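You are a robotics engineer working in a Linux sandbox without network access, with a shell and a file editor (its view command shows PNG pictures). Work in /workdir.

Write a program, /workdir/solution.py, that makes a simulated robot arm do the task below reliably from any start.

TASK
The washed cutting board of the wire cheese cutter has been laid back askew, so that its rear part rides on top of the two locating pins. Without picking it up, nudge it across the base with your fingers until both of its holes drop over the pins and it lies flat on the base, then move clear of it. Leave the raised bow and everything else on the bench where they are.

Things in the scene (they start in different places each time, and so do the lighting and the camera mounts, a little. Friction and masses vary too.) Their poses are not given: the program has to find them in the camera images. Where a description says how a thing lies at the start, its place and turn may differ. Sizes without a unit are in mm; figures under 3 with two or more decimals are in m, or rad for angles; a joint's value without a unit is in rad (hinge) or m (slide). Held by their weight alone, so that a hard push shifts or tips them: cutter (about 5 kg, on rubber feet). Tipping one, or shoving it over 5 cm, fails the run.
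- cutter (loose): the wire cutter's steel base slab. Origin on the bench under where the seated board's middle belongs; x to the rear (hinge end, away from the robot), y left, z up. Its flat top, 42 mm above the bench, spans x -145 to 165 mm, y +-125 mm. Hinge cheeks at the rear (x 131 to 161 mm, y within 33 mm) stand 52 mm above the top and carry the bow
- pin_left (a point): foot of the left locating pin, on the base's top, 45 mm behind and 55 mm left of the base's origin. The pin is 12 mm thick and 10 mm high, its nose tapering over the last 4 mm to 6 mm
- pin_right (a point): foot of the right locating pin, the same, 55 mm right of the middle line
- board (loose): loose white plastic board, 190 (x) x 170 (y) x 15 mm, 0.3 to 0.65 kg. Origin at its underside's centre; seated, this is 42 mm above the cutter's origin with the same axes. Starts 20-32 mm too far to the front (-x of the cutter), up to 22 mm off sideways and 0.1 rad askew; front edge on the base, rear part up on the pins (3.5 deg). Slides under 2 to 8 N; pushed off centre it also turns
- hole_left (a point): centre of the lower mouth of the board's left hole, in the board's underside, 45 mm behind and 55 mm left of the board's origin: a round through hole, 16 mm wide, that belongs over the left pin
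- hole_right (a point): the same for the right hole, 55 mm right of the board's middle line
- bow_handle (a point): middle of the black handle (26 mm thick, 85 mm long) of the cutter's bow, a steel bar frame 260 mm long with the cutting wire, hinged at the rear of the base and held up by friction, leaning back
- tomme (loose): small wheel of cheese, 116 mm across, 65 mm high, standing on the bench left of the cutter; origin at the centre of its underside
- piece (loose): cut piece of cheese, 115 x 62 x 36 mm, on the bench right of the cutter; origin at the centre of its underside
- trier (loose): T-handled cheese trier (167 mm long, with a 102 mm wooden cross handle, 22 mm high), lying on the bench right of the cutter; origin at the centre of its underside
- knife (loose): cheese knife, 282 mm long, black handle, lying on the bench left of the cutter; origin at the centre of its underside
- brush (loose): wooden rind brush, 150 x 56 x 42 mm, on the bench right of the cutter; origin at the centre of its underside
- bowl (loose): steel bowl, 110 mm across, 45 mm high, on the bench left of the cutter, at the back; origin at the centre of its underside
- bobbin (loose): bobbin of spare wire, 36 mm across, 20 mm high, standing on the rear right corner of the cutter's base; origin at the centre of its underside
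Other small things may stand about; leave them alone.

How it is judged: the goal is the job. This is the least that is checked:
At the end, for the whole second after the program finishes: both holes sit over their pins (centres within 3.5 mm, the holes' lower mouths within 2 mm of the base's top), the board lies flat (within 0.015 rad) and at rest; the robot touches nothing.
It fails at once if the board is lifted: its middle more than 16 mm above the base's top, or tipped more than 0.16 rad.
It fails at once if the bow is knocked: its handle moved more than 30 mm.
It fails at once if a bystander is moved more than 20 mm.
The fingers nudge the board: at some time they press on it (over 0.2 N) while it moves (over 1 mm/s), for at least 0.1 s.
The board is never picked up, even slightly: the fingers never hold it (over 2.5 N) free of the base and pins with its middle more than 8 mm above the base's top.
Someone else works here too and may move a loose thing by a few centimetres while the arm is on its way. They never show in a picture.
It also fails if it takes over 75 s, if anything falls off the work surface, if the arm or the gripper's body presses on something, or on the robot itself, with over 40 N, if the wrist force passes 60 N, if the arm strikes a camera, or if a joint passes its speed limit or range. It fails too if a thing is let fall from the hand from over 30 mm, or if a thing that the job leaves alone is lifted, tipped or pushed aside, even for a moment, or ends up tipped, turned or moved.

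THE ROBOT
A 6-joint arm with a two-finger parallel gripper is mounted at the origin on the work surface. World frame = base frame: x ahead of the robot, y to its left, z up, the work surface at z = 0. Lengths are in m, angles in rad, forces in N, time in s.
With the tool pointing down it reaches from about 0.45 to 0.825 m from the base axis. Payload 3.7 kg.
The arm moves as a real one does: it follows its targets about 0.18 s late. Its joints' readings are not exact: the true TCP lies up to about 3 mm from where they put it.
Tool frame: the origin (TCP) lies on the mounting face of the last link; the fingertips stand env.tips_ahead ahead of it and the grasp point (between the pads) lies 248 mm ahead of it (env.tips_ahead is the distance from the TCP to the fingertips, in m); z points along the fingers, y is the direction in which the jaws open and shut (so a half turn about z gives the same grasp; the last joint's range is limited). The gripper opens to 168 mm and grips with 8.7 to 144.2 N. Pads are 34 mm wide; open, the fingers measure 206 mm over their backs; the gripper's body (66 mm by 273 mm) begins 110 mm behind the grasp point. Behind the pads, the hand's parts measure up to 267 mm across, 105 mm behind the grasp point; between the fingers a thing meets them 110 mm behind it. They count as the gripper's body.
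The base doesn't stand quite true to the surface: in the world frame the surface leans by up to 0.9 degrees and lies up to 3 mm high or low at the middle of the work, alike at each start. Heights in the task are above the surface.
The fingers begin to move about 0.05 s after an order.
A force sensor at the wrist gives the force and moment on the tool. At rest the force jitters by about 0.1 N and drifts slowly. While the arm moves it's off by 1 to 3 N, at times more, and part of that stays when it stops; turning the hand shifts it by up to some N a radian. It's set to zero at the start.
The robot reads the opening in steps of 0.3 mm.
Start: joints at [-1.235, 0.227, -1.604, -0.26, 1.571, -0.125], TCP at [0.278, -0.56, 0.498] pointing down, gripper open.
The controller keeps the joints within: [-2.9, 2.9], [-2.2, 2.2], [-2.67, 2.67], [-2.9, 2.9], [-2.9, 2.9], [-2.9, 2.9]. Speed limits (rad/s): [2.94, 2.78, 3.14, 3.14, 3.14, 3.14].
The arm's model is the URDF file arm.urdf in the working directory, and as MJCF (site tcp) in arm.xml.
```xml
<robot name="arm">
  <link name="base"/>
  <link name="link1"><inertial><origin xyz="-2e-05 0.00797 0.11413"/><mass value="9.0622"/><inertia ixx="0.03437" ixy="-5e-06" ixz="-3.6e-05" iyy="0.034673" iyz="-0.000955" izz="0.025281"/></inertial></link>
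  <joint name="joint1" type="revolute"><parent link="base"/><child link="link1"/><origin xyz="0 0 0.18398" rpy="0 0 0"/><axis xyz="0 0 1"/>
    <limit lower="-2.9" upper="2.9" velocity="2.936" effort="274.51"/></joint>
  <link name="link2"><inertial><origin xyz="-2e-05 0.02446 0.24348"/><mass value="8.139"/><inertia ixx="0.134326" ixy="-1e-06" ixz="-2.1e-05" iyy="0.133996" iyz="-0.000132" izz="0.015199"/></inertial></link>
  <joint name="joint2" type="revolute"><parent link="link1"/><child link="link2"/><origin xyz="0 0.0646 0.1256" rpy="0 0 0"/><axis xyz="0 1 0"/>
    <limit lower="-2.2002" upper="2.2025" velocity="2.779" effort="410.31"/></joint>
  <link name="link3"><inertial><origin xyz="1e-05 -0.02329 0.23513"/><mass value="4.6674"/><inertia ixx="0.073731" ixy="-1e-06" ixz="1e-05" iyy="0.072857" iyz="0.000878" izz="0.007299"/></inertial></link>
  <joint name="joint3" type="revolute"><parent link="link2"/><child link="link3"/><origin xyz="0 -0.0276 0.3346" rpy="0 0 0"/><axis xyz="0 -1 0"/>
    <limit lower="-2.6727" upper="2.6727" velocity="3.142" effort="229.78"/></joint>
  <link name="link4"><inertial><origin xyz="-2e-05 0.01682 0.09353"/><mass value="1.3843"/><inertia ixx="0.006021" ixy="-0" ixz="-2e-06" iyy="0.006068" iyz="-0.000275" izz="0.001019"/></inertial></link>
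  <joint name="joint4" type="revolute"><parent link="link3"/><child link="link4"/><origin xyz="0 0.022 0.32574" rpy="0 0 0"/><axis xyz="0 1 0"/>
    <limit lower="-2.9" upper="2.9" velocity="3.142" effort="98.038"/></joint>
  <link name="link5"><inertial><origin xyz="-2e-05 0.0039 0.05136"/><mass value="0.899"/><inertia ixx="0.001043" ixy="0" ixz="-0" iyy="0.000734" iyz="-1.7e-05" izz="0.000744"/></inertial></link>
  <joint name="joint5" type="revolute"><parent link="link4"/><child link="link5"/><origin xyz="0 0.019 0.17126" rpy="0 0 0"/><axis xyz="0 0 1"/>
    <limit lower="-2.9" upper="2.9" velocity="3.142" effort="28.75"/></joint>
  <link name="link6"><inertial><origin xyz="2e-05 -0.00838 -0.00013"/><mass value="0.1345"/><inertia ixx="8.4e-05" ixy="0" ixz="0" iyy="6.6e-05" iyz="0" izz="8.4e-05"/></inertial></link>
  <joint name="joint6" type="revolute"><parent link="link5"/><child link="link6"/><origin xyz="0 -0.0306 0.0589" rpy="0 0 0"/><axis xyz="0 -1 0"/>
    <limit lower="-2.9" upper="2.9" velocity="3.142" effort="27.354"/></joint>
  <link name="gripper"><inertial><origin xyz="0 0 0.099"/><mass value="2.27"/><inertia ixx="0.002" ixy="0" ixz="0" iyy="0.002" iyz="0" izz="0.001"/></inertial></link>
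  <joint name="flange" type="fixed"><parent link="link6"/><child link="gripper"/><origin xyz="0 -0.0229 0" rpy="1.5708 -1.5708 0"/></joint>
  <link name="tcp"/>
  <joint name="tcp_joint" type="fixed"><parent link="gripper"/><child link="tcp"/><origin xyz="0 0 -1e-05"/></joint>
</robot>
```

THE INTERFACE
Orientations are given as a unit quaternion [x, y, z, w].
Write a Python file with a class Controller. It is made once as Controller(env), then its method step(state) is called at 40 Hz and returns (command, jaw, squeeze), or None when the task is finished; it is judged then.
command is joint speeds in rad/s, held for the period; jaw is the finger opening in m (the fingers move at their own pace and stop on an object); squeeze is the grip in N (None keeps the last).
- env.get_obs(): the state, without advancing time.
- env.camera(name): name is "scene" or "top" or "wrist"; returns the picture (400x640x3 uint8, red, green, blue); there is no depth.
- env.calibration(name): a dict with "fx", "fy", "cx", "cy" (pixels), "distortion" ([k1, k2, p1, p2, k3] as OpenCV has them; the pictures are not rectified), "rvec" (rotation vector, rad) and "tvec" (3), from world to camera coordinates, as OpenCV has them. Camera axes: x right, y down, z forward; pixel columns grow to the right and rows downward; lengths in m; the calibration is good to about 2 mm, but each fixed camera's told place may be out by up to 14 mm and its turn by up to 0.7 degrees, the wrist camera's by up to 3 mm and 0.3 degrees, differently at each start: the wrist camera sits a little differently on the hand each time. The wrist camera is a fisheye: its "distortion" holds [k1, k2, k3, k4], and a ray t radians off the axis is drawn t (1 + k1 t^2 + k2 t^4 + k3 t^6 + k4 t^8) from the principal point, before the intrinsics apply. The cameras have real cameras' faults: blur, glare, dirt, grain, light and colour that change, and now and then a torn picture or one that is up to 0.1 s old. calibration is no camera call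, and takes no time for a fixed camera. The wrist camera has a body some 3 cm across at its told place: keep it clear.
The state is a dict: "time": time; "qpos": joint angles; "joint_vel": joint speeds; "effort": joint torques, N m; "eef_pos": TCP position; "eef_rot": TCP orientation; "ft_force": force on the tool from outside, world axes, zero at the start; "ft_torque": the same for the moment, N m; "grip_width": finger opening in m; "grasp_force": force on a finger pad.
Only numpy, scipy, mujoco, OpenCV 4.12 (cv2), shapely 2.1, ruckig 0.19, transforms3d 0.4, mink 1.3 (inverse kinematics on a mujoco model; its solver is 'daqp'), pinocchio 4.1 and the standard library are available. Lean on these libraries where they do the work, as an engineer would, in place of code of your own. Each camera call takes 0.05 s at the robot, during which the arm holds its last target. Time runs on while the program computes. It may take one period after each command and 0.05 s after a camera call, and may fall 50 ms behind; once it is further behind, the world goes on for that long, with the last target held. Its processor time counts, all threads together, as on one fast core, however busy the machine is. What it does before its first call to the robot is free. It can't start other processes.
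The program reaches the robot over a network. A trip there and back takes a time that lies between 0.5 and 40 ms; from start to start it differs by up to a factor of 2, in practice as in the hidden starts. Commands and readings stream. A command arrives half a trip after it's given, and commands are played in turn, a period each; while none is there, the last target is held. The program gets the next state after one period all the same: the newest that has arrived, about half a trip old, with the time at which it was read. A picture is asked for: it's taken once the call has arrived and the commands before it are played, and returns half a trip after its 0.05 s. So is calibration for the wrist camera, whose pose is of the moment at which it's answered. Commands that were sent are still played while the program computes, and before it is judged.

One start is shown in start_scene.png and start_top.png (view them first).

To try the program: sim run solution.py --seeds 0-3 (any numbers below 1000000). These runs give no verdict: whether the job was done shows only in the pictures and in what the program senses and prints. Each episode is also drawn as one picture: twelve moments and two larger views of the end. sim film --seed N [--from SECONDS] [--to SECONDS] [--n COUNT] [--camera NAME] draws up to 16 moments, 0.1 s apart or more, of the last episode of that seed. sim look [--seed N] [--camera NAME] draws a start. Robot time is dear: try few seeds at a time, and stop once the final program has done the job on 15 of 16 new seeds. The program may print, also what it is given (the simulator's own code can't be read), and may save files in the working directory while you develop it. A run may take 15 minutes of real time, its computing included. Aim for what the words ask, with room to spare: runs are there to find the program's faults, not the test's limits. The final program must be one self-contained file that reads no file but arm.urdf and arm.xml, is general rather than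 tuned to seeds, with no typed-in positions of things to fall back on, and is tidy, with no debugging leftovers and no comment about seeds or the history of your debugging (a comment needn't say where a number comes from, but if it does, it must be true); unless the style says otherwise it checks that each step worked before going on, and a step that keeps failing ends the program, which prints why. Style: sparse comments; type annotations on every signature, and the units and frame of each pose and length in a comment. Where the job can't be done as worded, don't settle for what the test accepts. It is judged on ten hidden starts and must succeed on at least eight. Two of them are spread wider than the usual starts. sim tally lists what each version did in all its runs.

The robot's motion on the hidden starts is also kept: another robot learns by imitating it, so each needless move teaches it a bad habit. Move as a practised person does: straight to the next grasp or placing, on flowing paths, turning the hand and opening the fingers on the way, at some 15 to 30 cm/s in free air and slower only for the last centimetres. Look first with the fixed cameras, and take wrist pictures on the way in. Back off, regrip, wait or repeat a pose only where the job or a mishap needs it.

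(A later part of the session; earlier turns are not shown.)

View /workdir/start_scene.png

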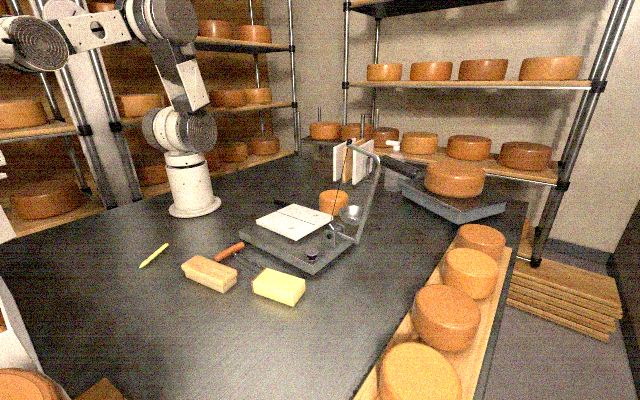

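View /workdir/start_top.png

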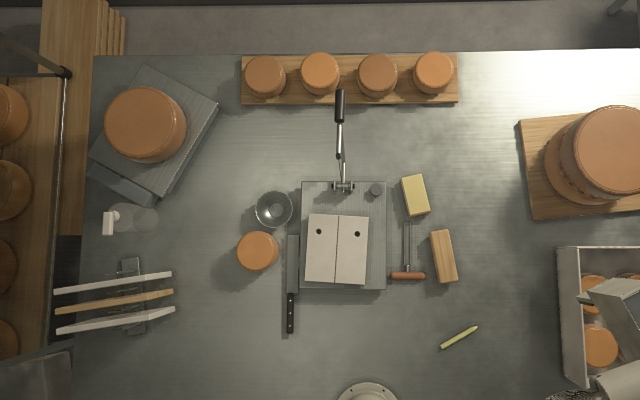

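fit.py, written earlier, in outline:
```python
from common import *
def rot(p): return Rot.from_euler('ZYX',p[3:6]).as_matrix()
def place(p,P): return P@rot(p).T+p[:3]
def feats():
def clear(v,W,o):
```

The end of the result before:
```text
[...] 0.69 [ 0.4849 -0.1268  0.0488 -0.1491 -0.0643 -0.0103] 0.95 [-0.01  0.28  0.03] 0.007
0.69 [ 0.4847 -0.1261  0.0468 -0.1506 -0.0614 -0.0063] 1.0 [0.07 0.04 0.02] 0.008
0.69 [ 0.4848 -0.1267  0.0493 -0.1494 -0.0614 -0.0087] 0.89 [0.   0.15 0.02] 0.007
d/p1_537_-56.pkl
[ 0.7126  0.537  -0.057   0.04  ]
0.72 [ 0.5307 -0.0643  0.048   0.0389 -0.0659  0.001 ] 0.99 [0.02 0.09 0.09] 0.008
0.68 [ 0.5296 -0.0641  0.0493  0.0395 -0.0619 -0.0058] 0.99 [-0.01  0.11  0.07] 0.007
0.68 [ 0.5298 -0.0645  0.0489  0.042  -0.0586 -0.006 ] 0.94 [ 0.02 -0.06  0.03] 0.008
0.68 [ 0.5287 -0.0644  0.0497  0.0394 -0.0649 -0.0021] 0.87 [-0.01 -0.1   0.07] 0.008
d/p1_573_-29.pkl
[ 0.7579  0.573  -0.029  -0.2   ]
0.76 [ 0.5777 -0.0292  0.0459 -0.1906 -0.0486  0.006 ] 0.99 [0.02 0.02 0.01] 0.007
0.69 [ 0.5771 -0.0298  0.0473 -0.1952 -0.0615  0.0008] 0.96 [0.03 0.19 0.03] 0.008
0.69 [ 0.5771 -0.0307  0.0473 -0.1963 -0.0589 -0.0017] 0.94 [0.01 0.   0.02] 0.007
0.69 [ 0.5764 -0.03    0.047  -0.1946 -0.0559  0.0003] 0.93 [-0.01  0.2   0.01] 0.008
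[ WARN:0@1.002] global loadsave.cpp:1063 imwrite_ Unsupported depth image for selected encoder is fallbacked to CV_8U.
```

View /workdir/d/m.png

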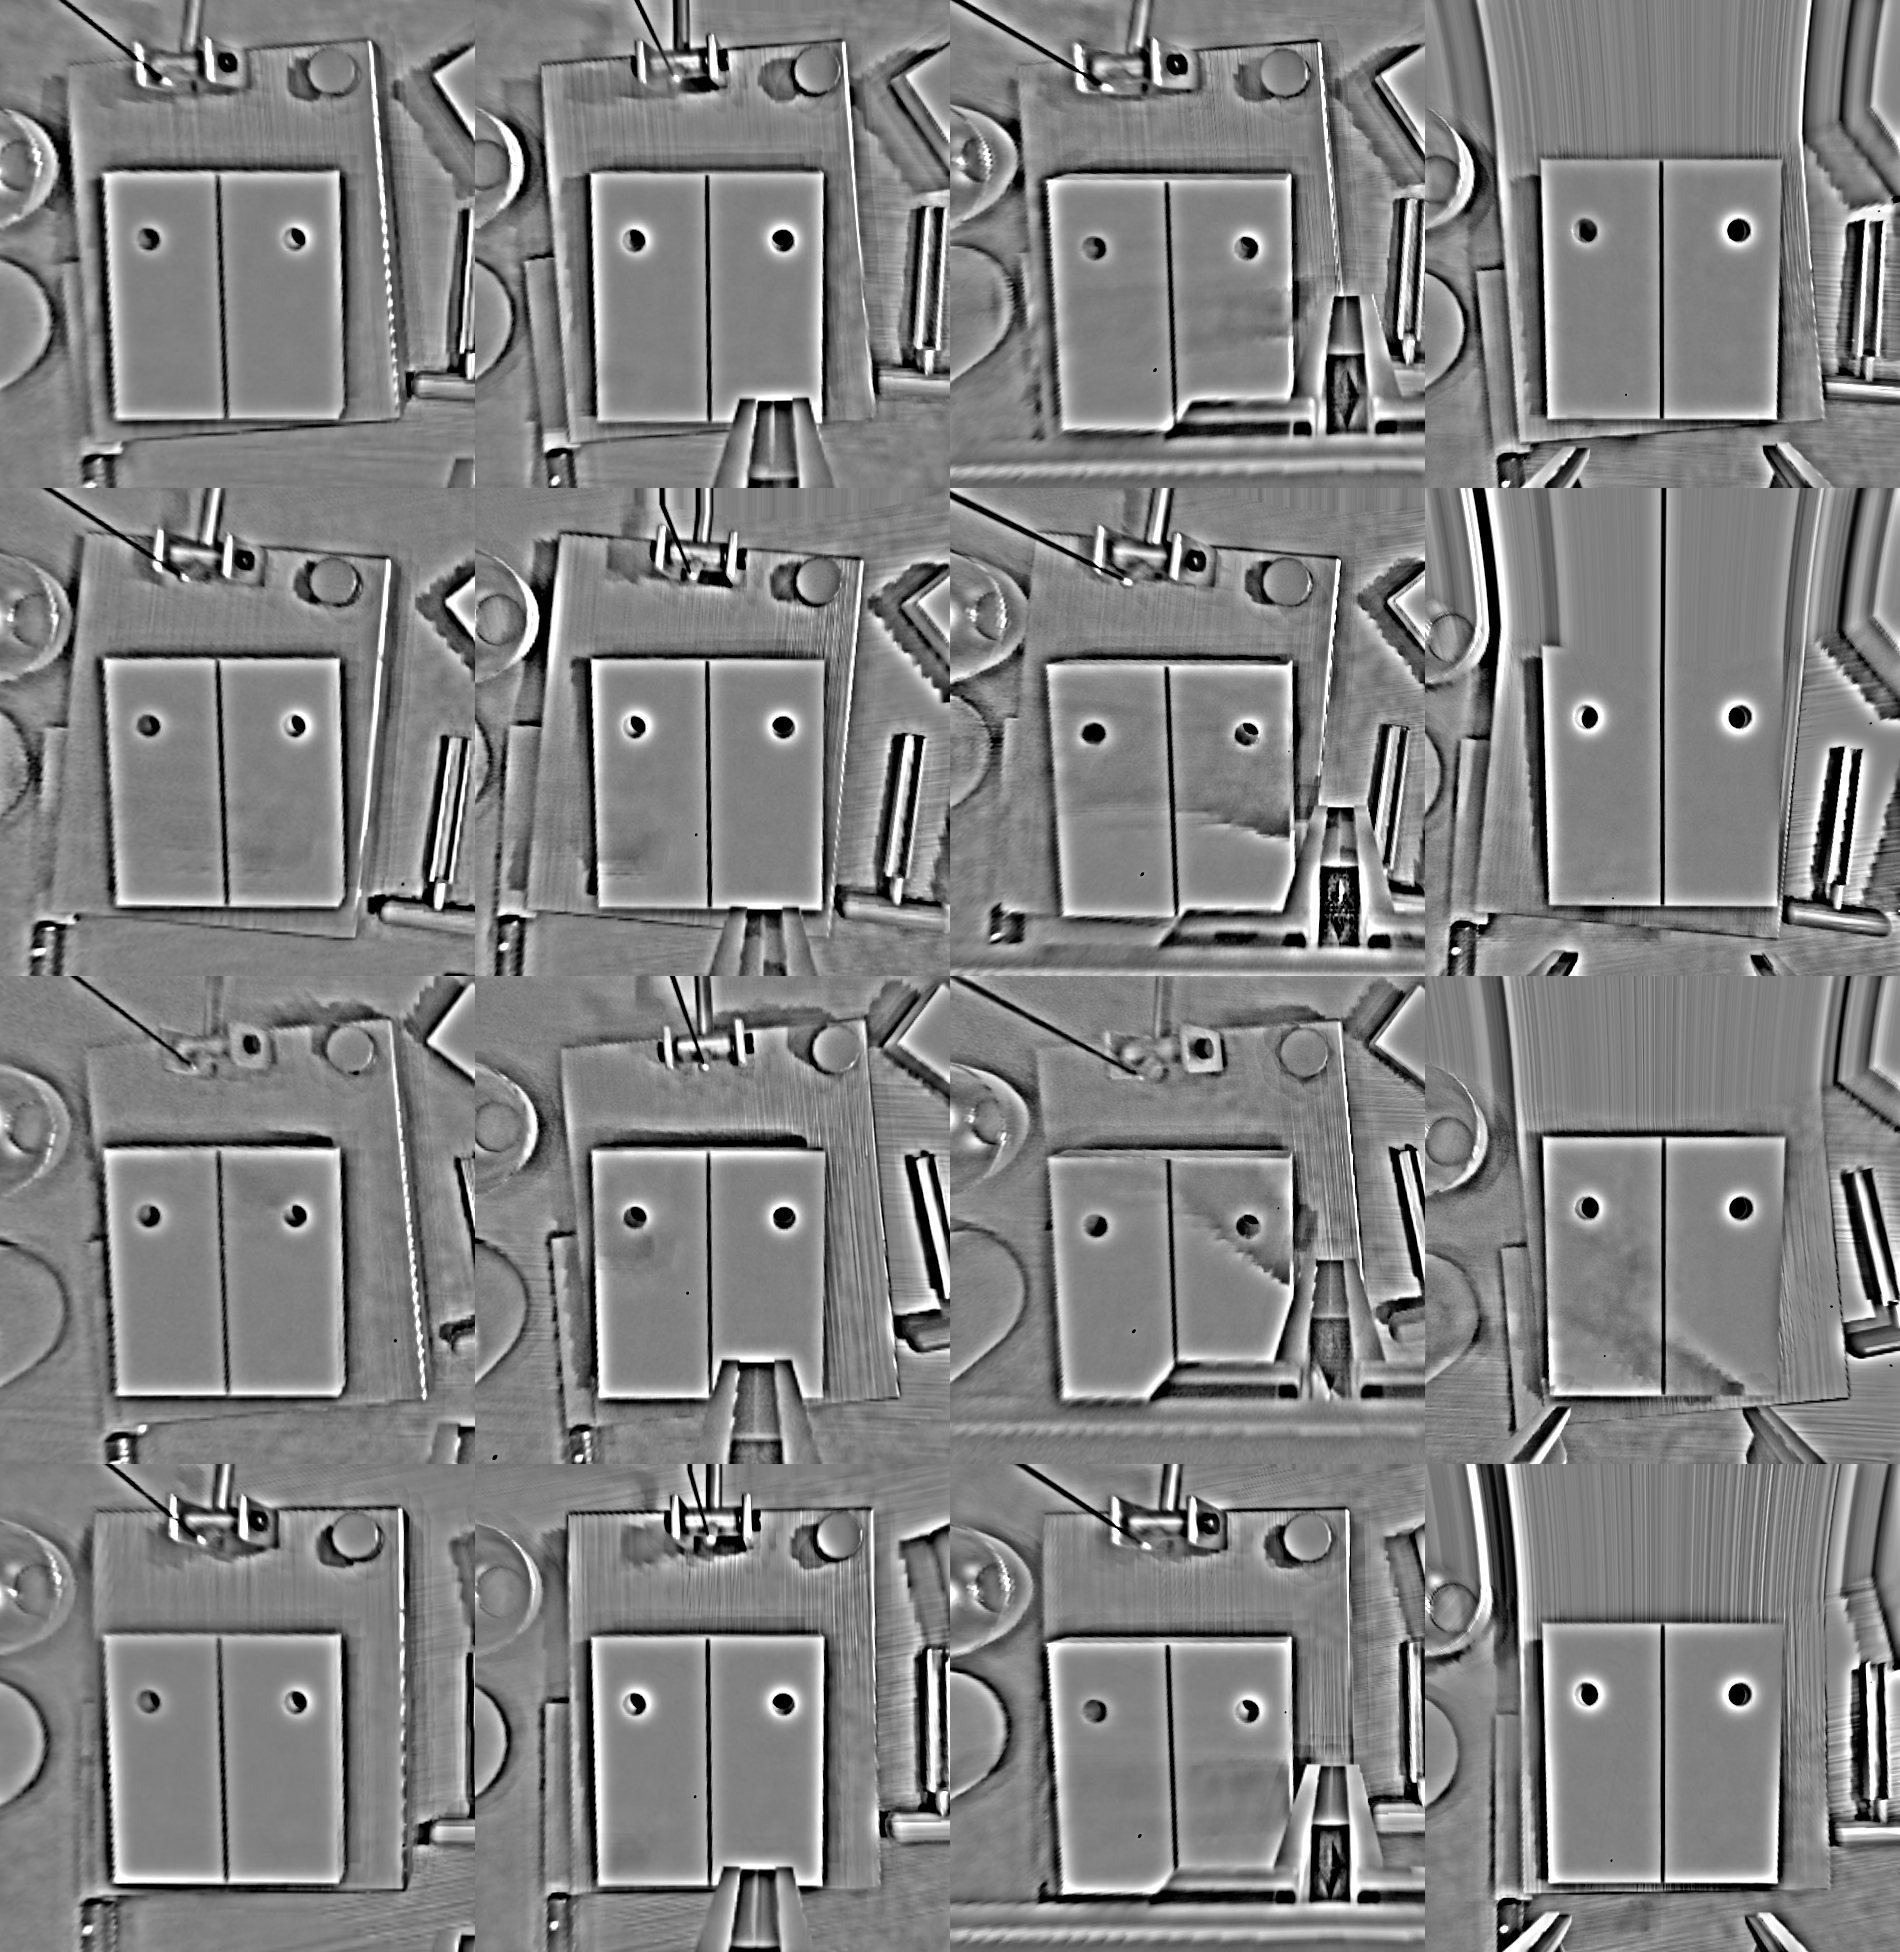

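```bash
cd /workdir; cat > base.py <<'E'
from fit import *
def fitbase(v,p,o,guess,span,turn):
    # plane picture in guess frame
    gx=np.arange(-.22,.24,.001);gy=np.arange(-.2,.2,.001)
    X,Y=np.meshgrid(gx,gy,indexing='ij'); W=place(guess,np.stack([X,Y,X*0],-1))
    a=np.log(v.sample(W)+10); ok=clear(v,W,o)
    e=(v.eye-p[:3])@rot(p); d=(W-v.eye)@rot(p)
    for h in (0,.015):
        q=e+d*((h-e[2])/d[...,2:]); ok&=(abs(q[...,0])>.098)|(abs(q[...,1])>.088)
    G=[np.clip(cv2.Sobel(a,cv2.CV_32F,k,1-k)/8,-.05,.05)*ok for k in (0,1)]
    s=np.arange(-span,span+1e-6,.0005)
    def prof(img,yaw,ax,pos,s=s):
        t=np.linspace(-.12,.12,100) if ax==0 else np.linspace(-.14,.16,120)
        S,T=np.meshgrid(s+pos,t,indexing='ij'); x,y=(S,T) if ax==0 else (T,S)
        c,n=np.cos(yaw),np.sin(yaw)
        return cv2.remap(img,((x*n+y*c-gy[0])*1e3).astype('f4'),((x*c-y*n-gx[0])*1e3).astype('f4'),cv2.INTER_LINEAR).reshape(len(s),-1,20).mean(2)
    best=(-1,)
    for yaw in np.arange(-turn,turn,.003):
        sc=[sum(np.sqrt(abs(prof(G[ax],yaw,ax,e))+.002).sum(1) for e in E) for ax,E in enumerate(((-.145,.165),(-.125,.125)))]
        m=sc[0].max()+sc[1].max()
        if m>best[0]: best=(m,s[sc[0].argmax()],s[sc[1].argmax()],yaw,sc)
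    m,x,y,yaw,sc=best
    return np.r_[place(guess,np.array([x,y,0])),guess[3]+yaw,0,0],sc
if __name__=='__main__':
  import pickle,glob,time
  np.set_printoptions(suppress=True,precision=4,linewidth=160)
  rows=[]
  for f in sorted(glob.glob('d/p1*')):
    print(f)
    for j,(n,im,c,o) in enumerate(pickle.load(open(f,'rb'))):
        v=View(im,c)
        if n=='top': b=search(v,(.55,0),(.35,.45))
        if n!='wrist': continue
        if j<3: m,x,y,a=search(v,b[1:3],(.2,.2)); p=np.array([x,y,.048,a,-.06,0])
        p,q,of=fitboard(v,p,o)
        B,sc=fitbase(v,p,o,np.r_[place(p,np.array([.026,0,0]))[:2],p[2]-.0058,p[3],0,0],.04,.2)
        print(B[:4],(p[:3]-B[:3])@rot(B)*1e3,round(p[3]-B[3],4),[round(float(s.max()-np.median(s)),2) for s in sc])
        row=[]
        for ax,e in ((0,-.145),(0,.165),(1,-.125),(1,.125)):
            S,T=np.meshgrid(e+np.sign(e)*np.arange(.01,-.0101,-.0002),np.linspace(-.15,.17,440),indexing='ij')
            a=np.log(v.sample(place(B,np.stack(([S,T] if ax==0 else [T,S])+[S*0],-1)))+10)
            a=np.clip(128+(a-cv2.blur(np.median(a,0)[None],(21,1)))*400,0,255);a[50,::12]=255;a[50,1::12]=0;a[0]=0;a[:,:4]=0;row.append(a)
        rows.append(np.hstack(row))
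  cv2.imwrite('d/m.png',np.vstack(rows).astype('u1'))
E
python base.py
```

View /workdir/d/m.png

```text
d/p1_453_203.pkl
[0.4852 0.213  0.0429 0.1367] [-27.8709   2.2064   5.8   ] -0.079 [1.01, 0.96]
[0.4828 0.2156 0.0433 0.1348] [-27.4897   0.5889   5.8   ] -0.076 [0.71, 0.81]
[0.4784 0.221  0.0434 0.1409] [-23.0411  -6.1334   5.8   ] -0.082 [0.46, 0.8]
[0.4853 0.2156 0.043  0.1352] [-30.9837   0.855    5.8   ] -0.076 [0.77, 0.59]
d/p1_469_-125.pkl
[ 0.5087 -0.1194  0.0413 -0.2392] [-20.3427 -13.361    5.8   ] 0.089 [1.06, 1.06]
[ 0.5084 -0.1182  0.043  -0.2531] [-20.5819 -14.2135   5.8   ] 0.104 [0.76, 0.47]
[ 0.5085 -0.1094  0.041  -0.2366] [-19.1557 -21.7257   5.8   ] 0.086 [0.62, 0.62]
[ 0.5109 -0.117   0.0435 -0.2294] [-23.294  -15.4108   5.8   ] 0.08 [0.59, 0.48]
d/p1_537_-56.pkl
[ 0.5567 -0.0773  0.0422  0.1299] [-24.0661  16.2542   5.8   ] -0.091 [0.66, 1.13]
[ 0.5554 -0.0741  0.0435  0.1335] [-24.3054  13.3402   5.8   ] -0.094 [0.46, 0.84]
[ 0.5498 -0.0752  0.0431  0.127 ] [-18.4087  13.1102   5.8   ] -0.085 [0.26, 0.56]
[ 0.5525 -0.0735  0.0439  0.1304] [-22.4396  12.0892   5.8   ] -0.091 [0.3, 0.77]
d/p1_573_-29.pkl
[ 0.607  -0.0435  0.0401 -0.1926] [-31.4862   8.437    5.8   ] 0.002 [1.03, 1.07]
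[ 0.6042 -0.0469  0.0415 -0.1852] [-29.8343  11.7989   5.8   ] -0.01 [0.78, 0.71]
[ 0.6029 -0.0419  0.0415 -0.1563] [-27.193    7.0931   5.8   ] -0.04 [0.5, 0.55]
[ 0.6048 -0.0616  0.0412 -0.1756] [-33.4687  26.1406   5.8   ] -0.019 [0.72, 0.58]
```

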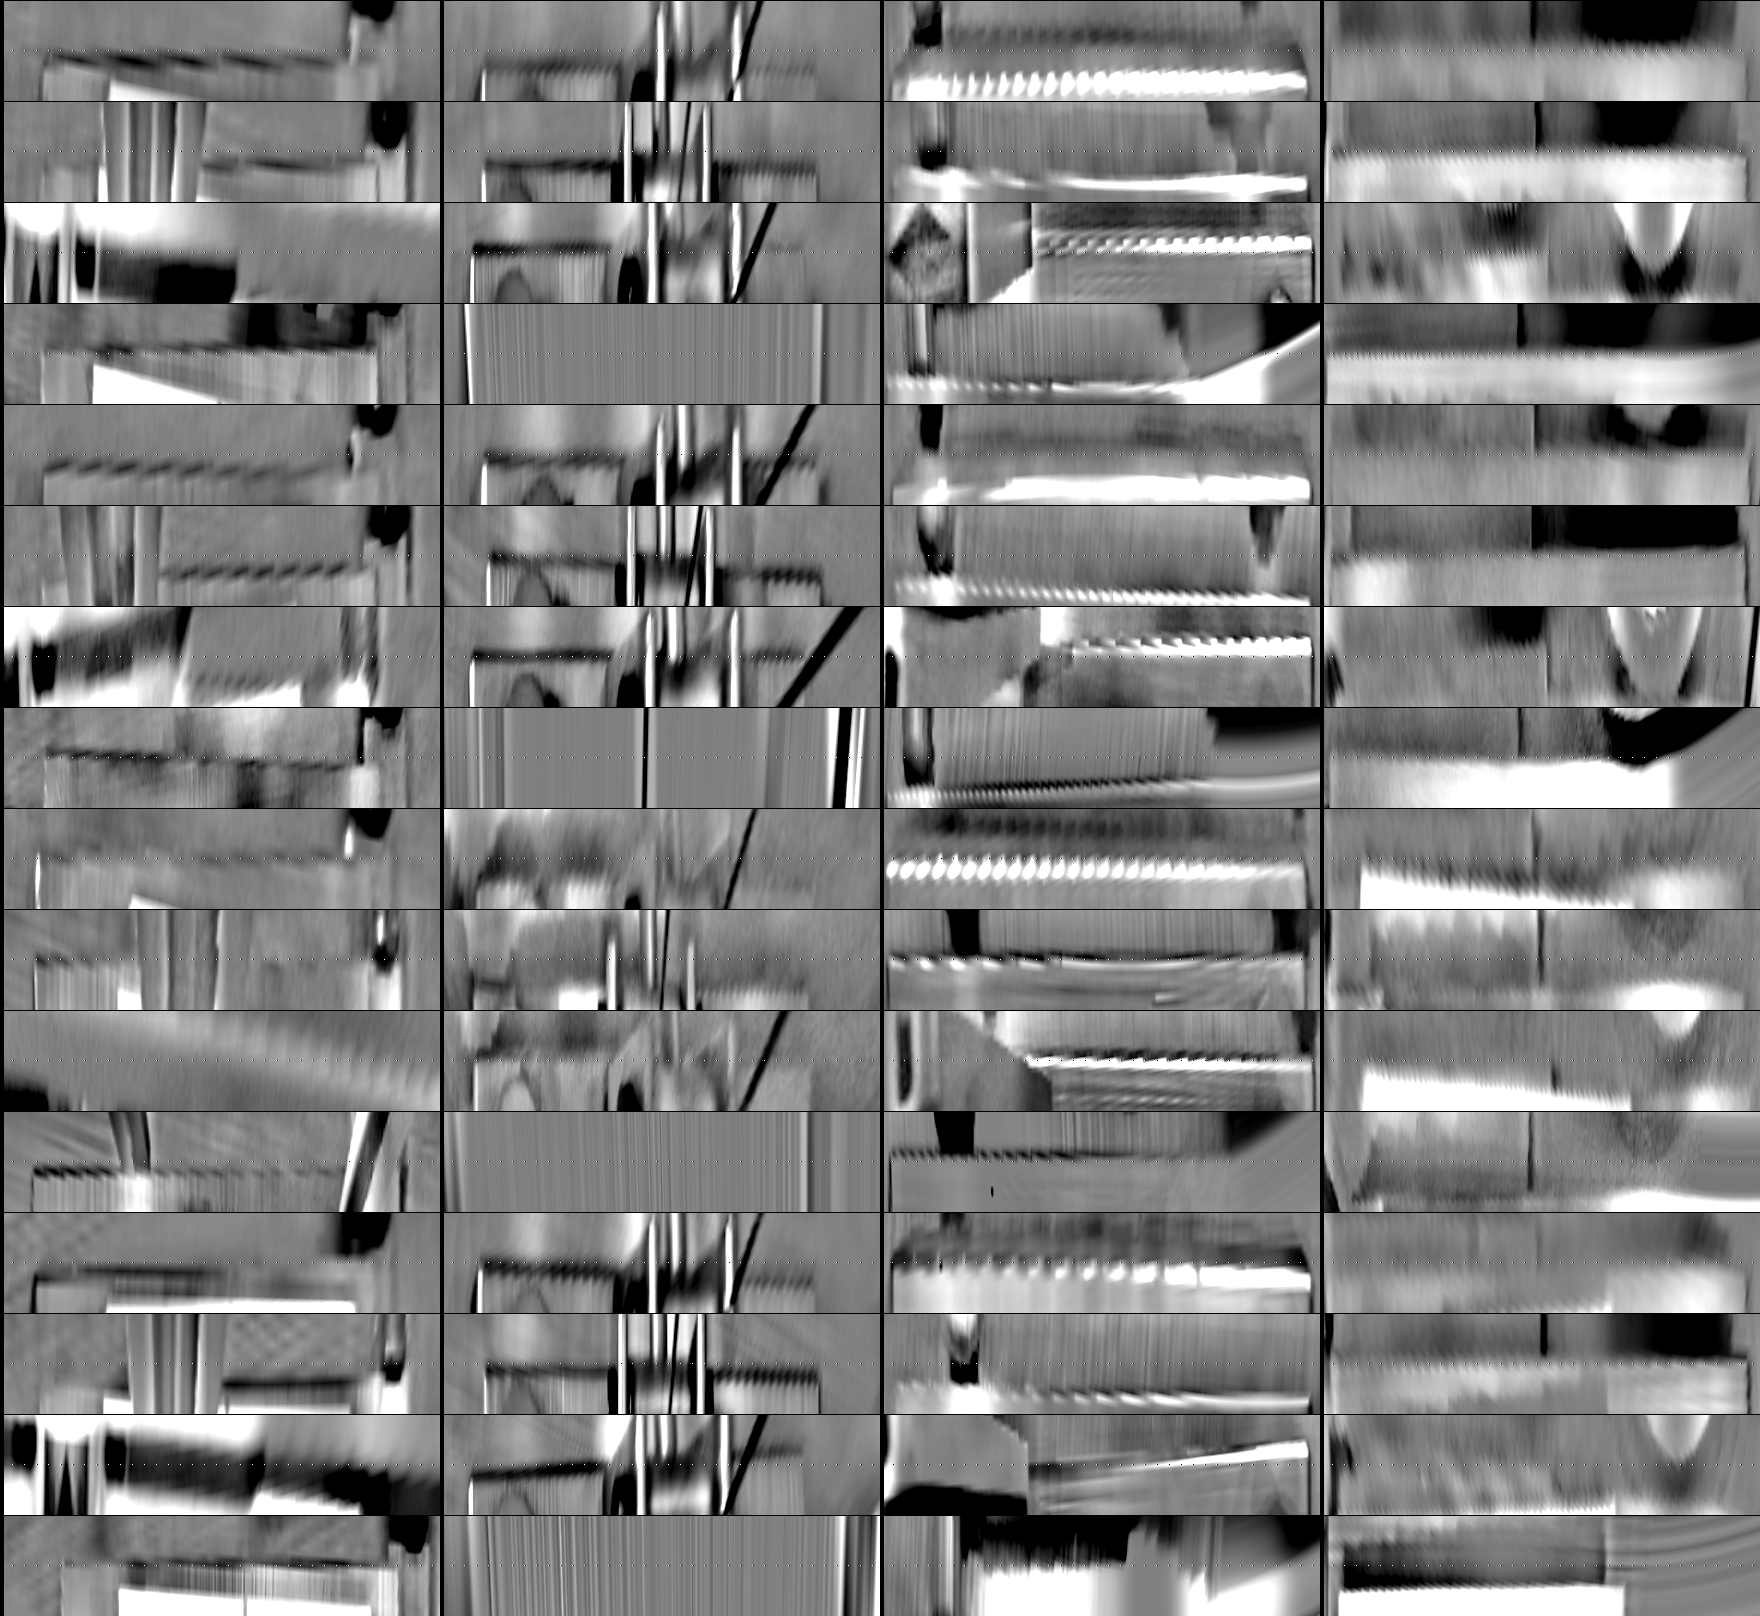

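```bash
cd /workdir; sed -i 's/enumerate(((-.145,.165),(-.125,.125)))/enumerate(((-.142,.162),(-.122,.122)))/; s/np.arange(.01,-.0101,-.0002)/np.arange(.004,-.0101,-.00014)/' base.py; python base.py; python -c "
import pickle,cv2,numpy as np
L=pickle.load(open('d/p1_573_-29.pkl','rb'));K=pickle.load(open('d/p1_469_-125.pkl','rb'))
z=lambda a:cv2.resize(a,None,fx=8,fy=8,interpolation=cv2.INTER_CUBIC)
cv2.imwrite('d/m2.png',np.vstack([np.hstack([z(L[3][1][15:85,240:340]),z(L[2][1][5:75,220:320])]),np.hstack([z(K[3][1][20:90,230:330]),z(L[5][1][30:100,355:455])])])[...,::-1])"
```

View /workdir/d/m.png

View /workdir/d/m2.png

```text
d/p1_453_203.pkl
[0.4825 0.2154 0.0429 0.1337] [-25.5744  -0.5598   5.8   ] -0.076 [1.07, 1.3]
[0.4842 0.2172 0.0433 0.1378] [-29.1015  -0.7056   5.8   ] -0.079 [1.05, 1.49]
[0.4818 0.2147 0.0434 0.1409] [-25.4986   0.5905   5.8   ] -0.082 [0.42, 0.88]
[0.4822 0.218  0.043  0.1382] [-28.1876  -1.781    5.8   ] -0.079 [0.76, 1.13]
d/p1_469_-125.pkl
[ 0.5096 -0.117   0.0413 -0.2452] [-20.5228 -16.019    5.8   ] 0.095 [0.93, 1.32]
[ 0.5103 -0.1154  0.043  -0.2381] [-22.0202 -17.0246   5.8   ] 0.089 [1.07, 1.33]
[ 0.5104 -0.1163  0.041  -0.2396] [-22.6563 -15.5754   5.8   ] 0.089 [0.6, 0.67]
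[ 0.5064 -0.1138  0.0435 -0.2414] [-17.8989 -17.7193   5.8   ] 0.092 [0.63, 1.02]
d/p1_537_-56.pkl
[ 0.5536 -0.0759  0.0422  0.1269] [-21.2582  14.4241   5.8   ] -0.088 [0.7, 1.23]
[ 0.5516 -0.0772  0.0435  0.1335] [-20.0414  15.9515   5.8   ] -0.094 [0.56, 1.22]
[ 0.5537 -0.0735  0.0431  0.115 ] [-22.6635  11.6841   5.8   ] -0.073 [0.25, 0.6]
[ 0.5497 -0.0771  0.0439  0.1304] [-19.1339  15.3021   5.8   ] -0.091 [0.3, 1.0]
d/p1_573_-29.pkl
[ 0.6076 -0.0431  0.0401 -0.1896] [-31.9613   8.032    5.8   ] -0.001 [0.93, 1.02]
[ 0.6072 -0.0444  0.0415 -0.1792] [-32.3107   9.0181   5.8   ] -0.016 [1.02, 1.38]
[ 0.6056 -0.0435  0.0415 -0.1983] [-30.4689   6.9391   5.8   ] 0.002 [0.49, 0.8]
[ 0.6052 -0.0438  0.0412 -0.1756] [-30.8018   8.5867   5.8   ] -0.019 [0.72, 0.95]
```

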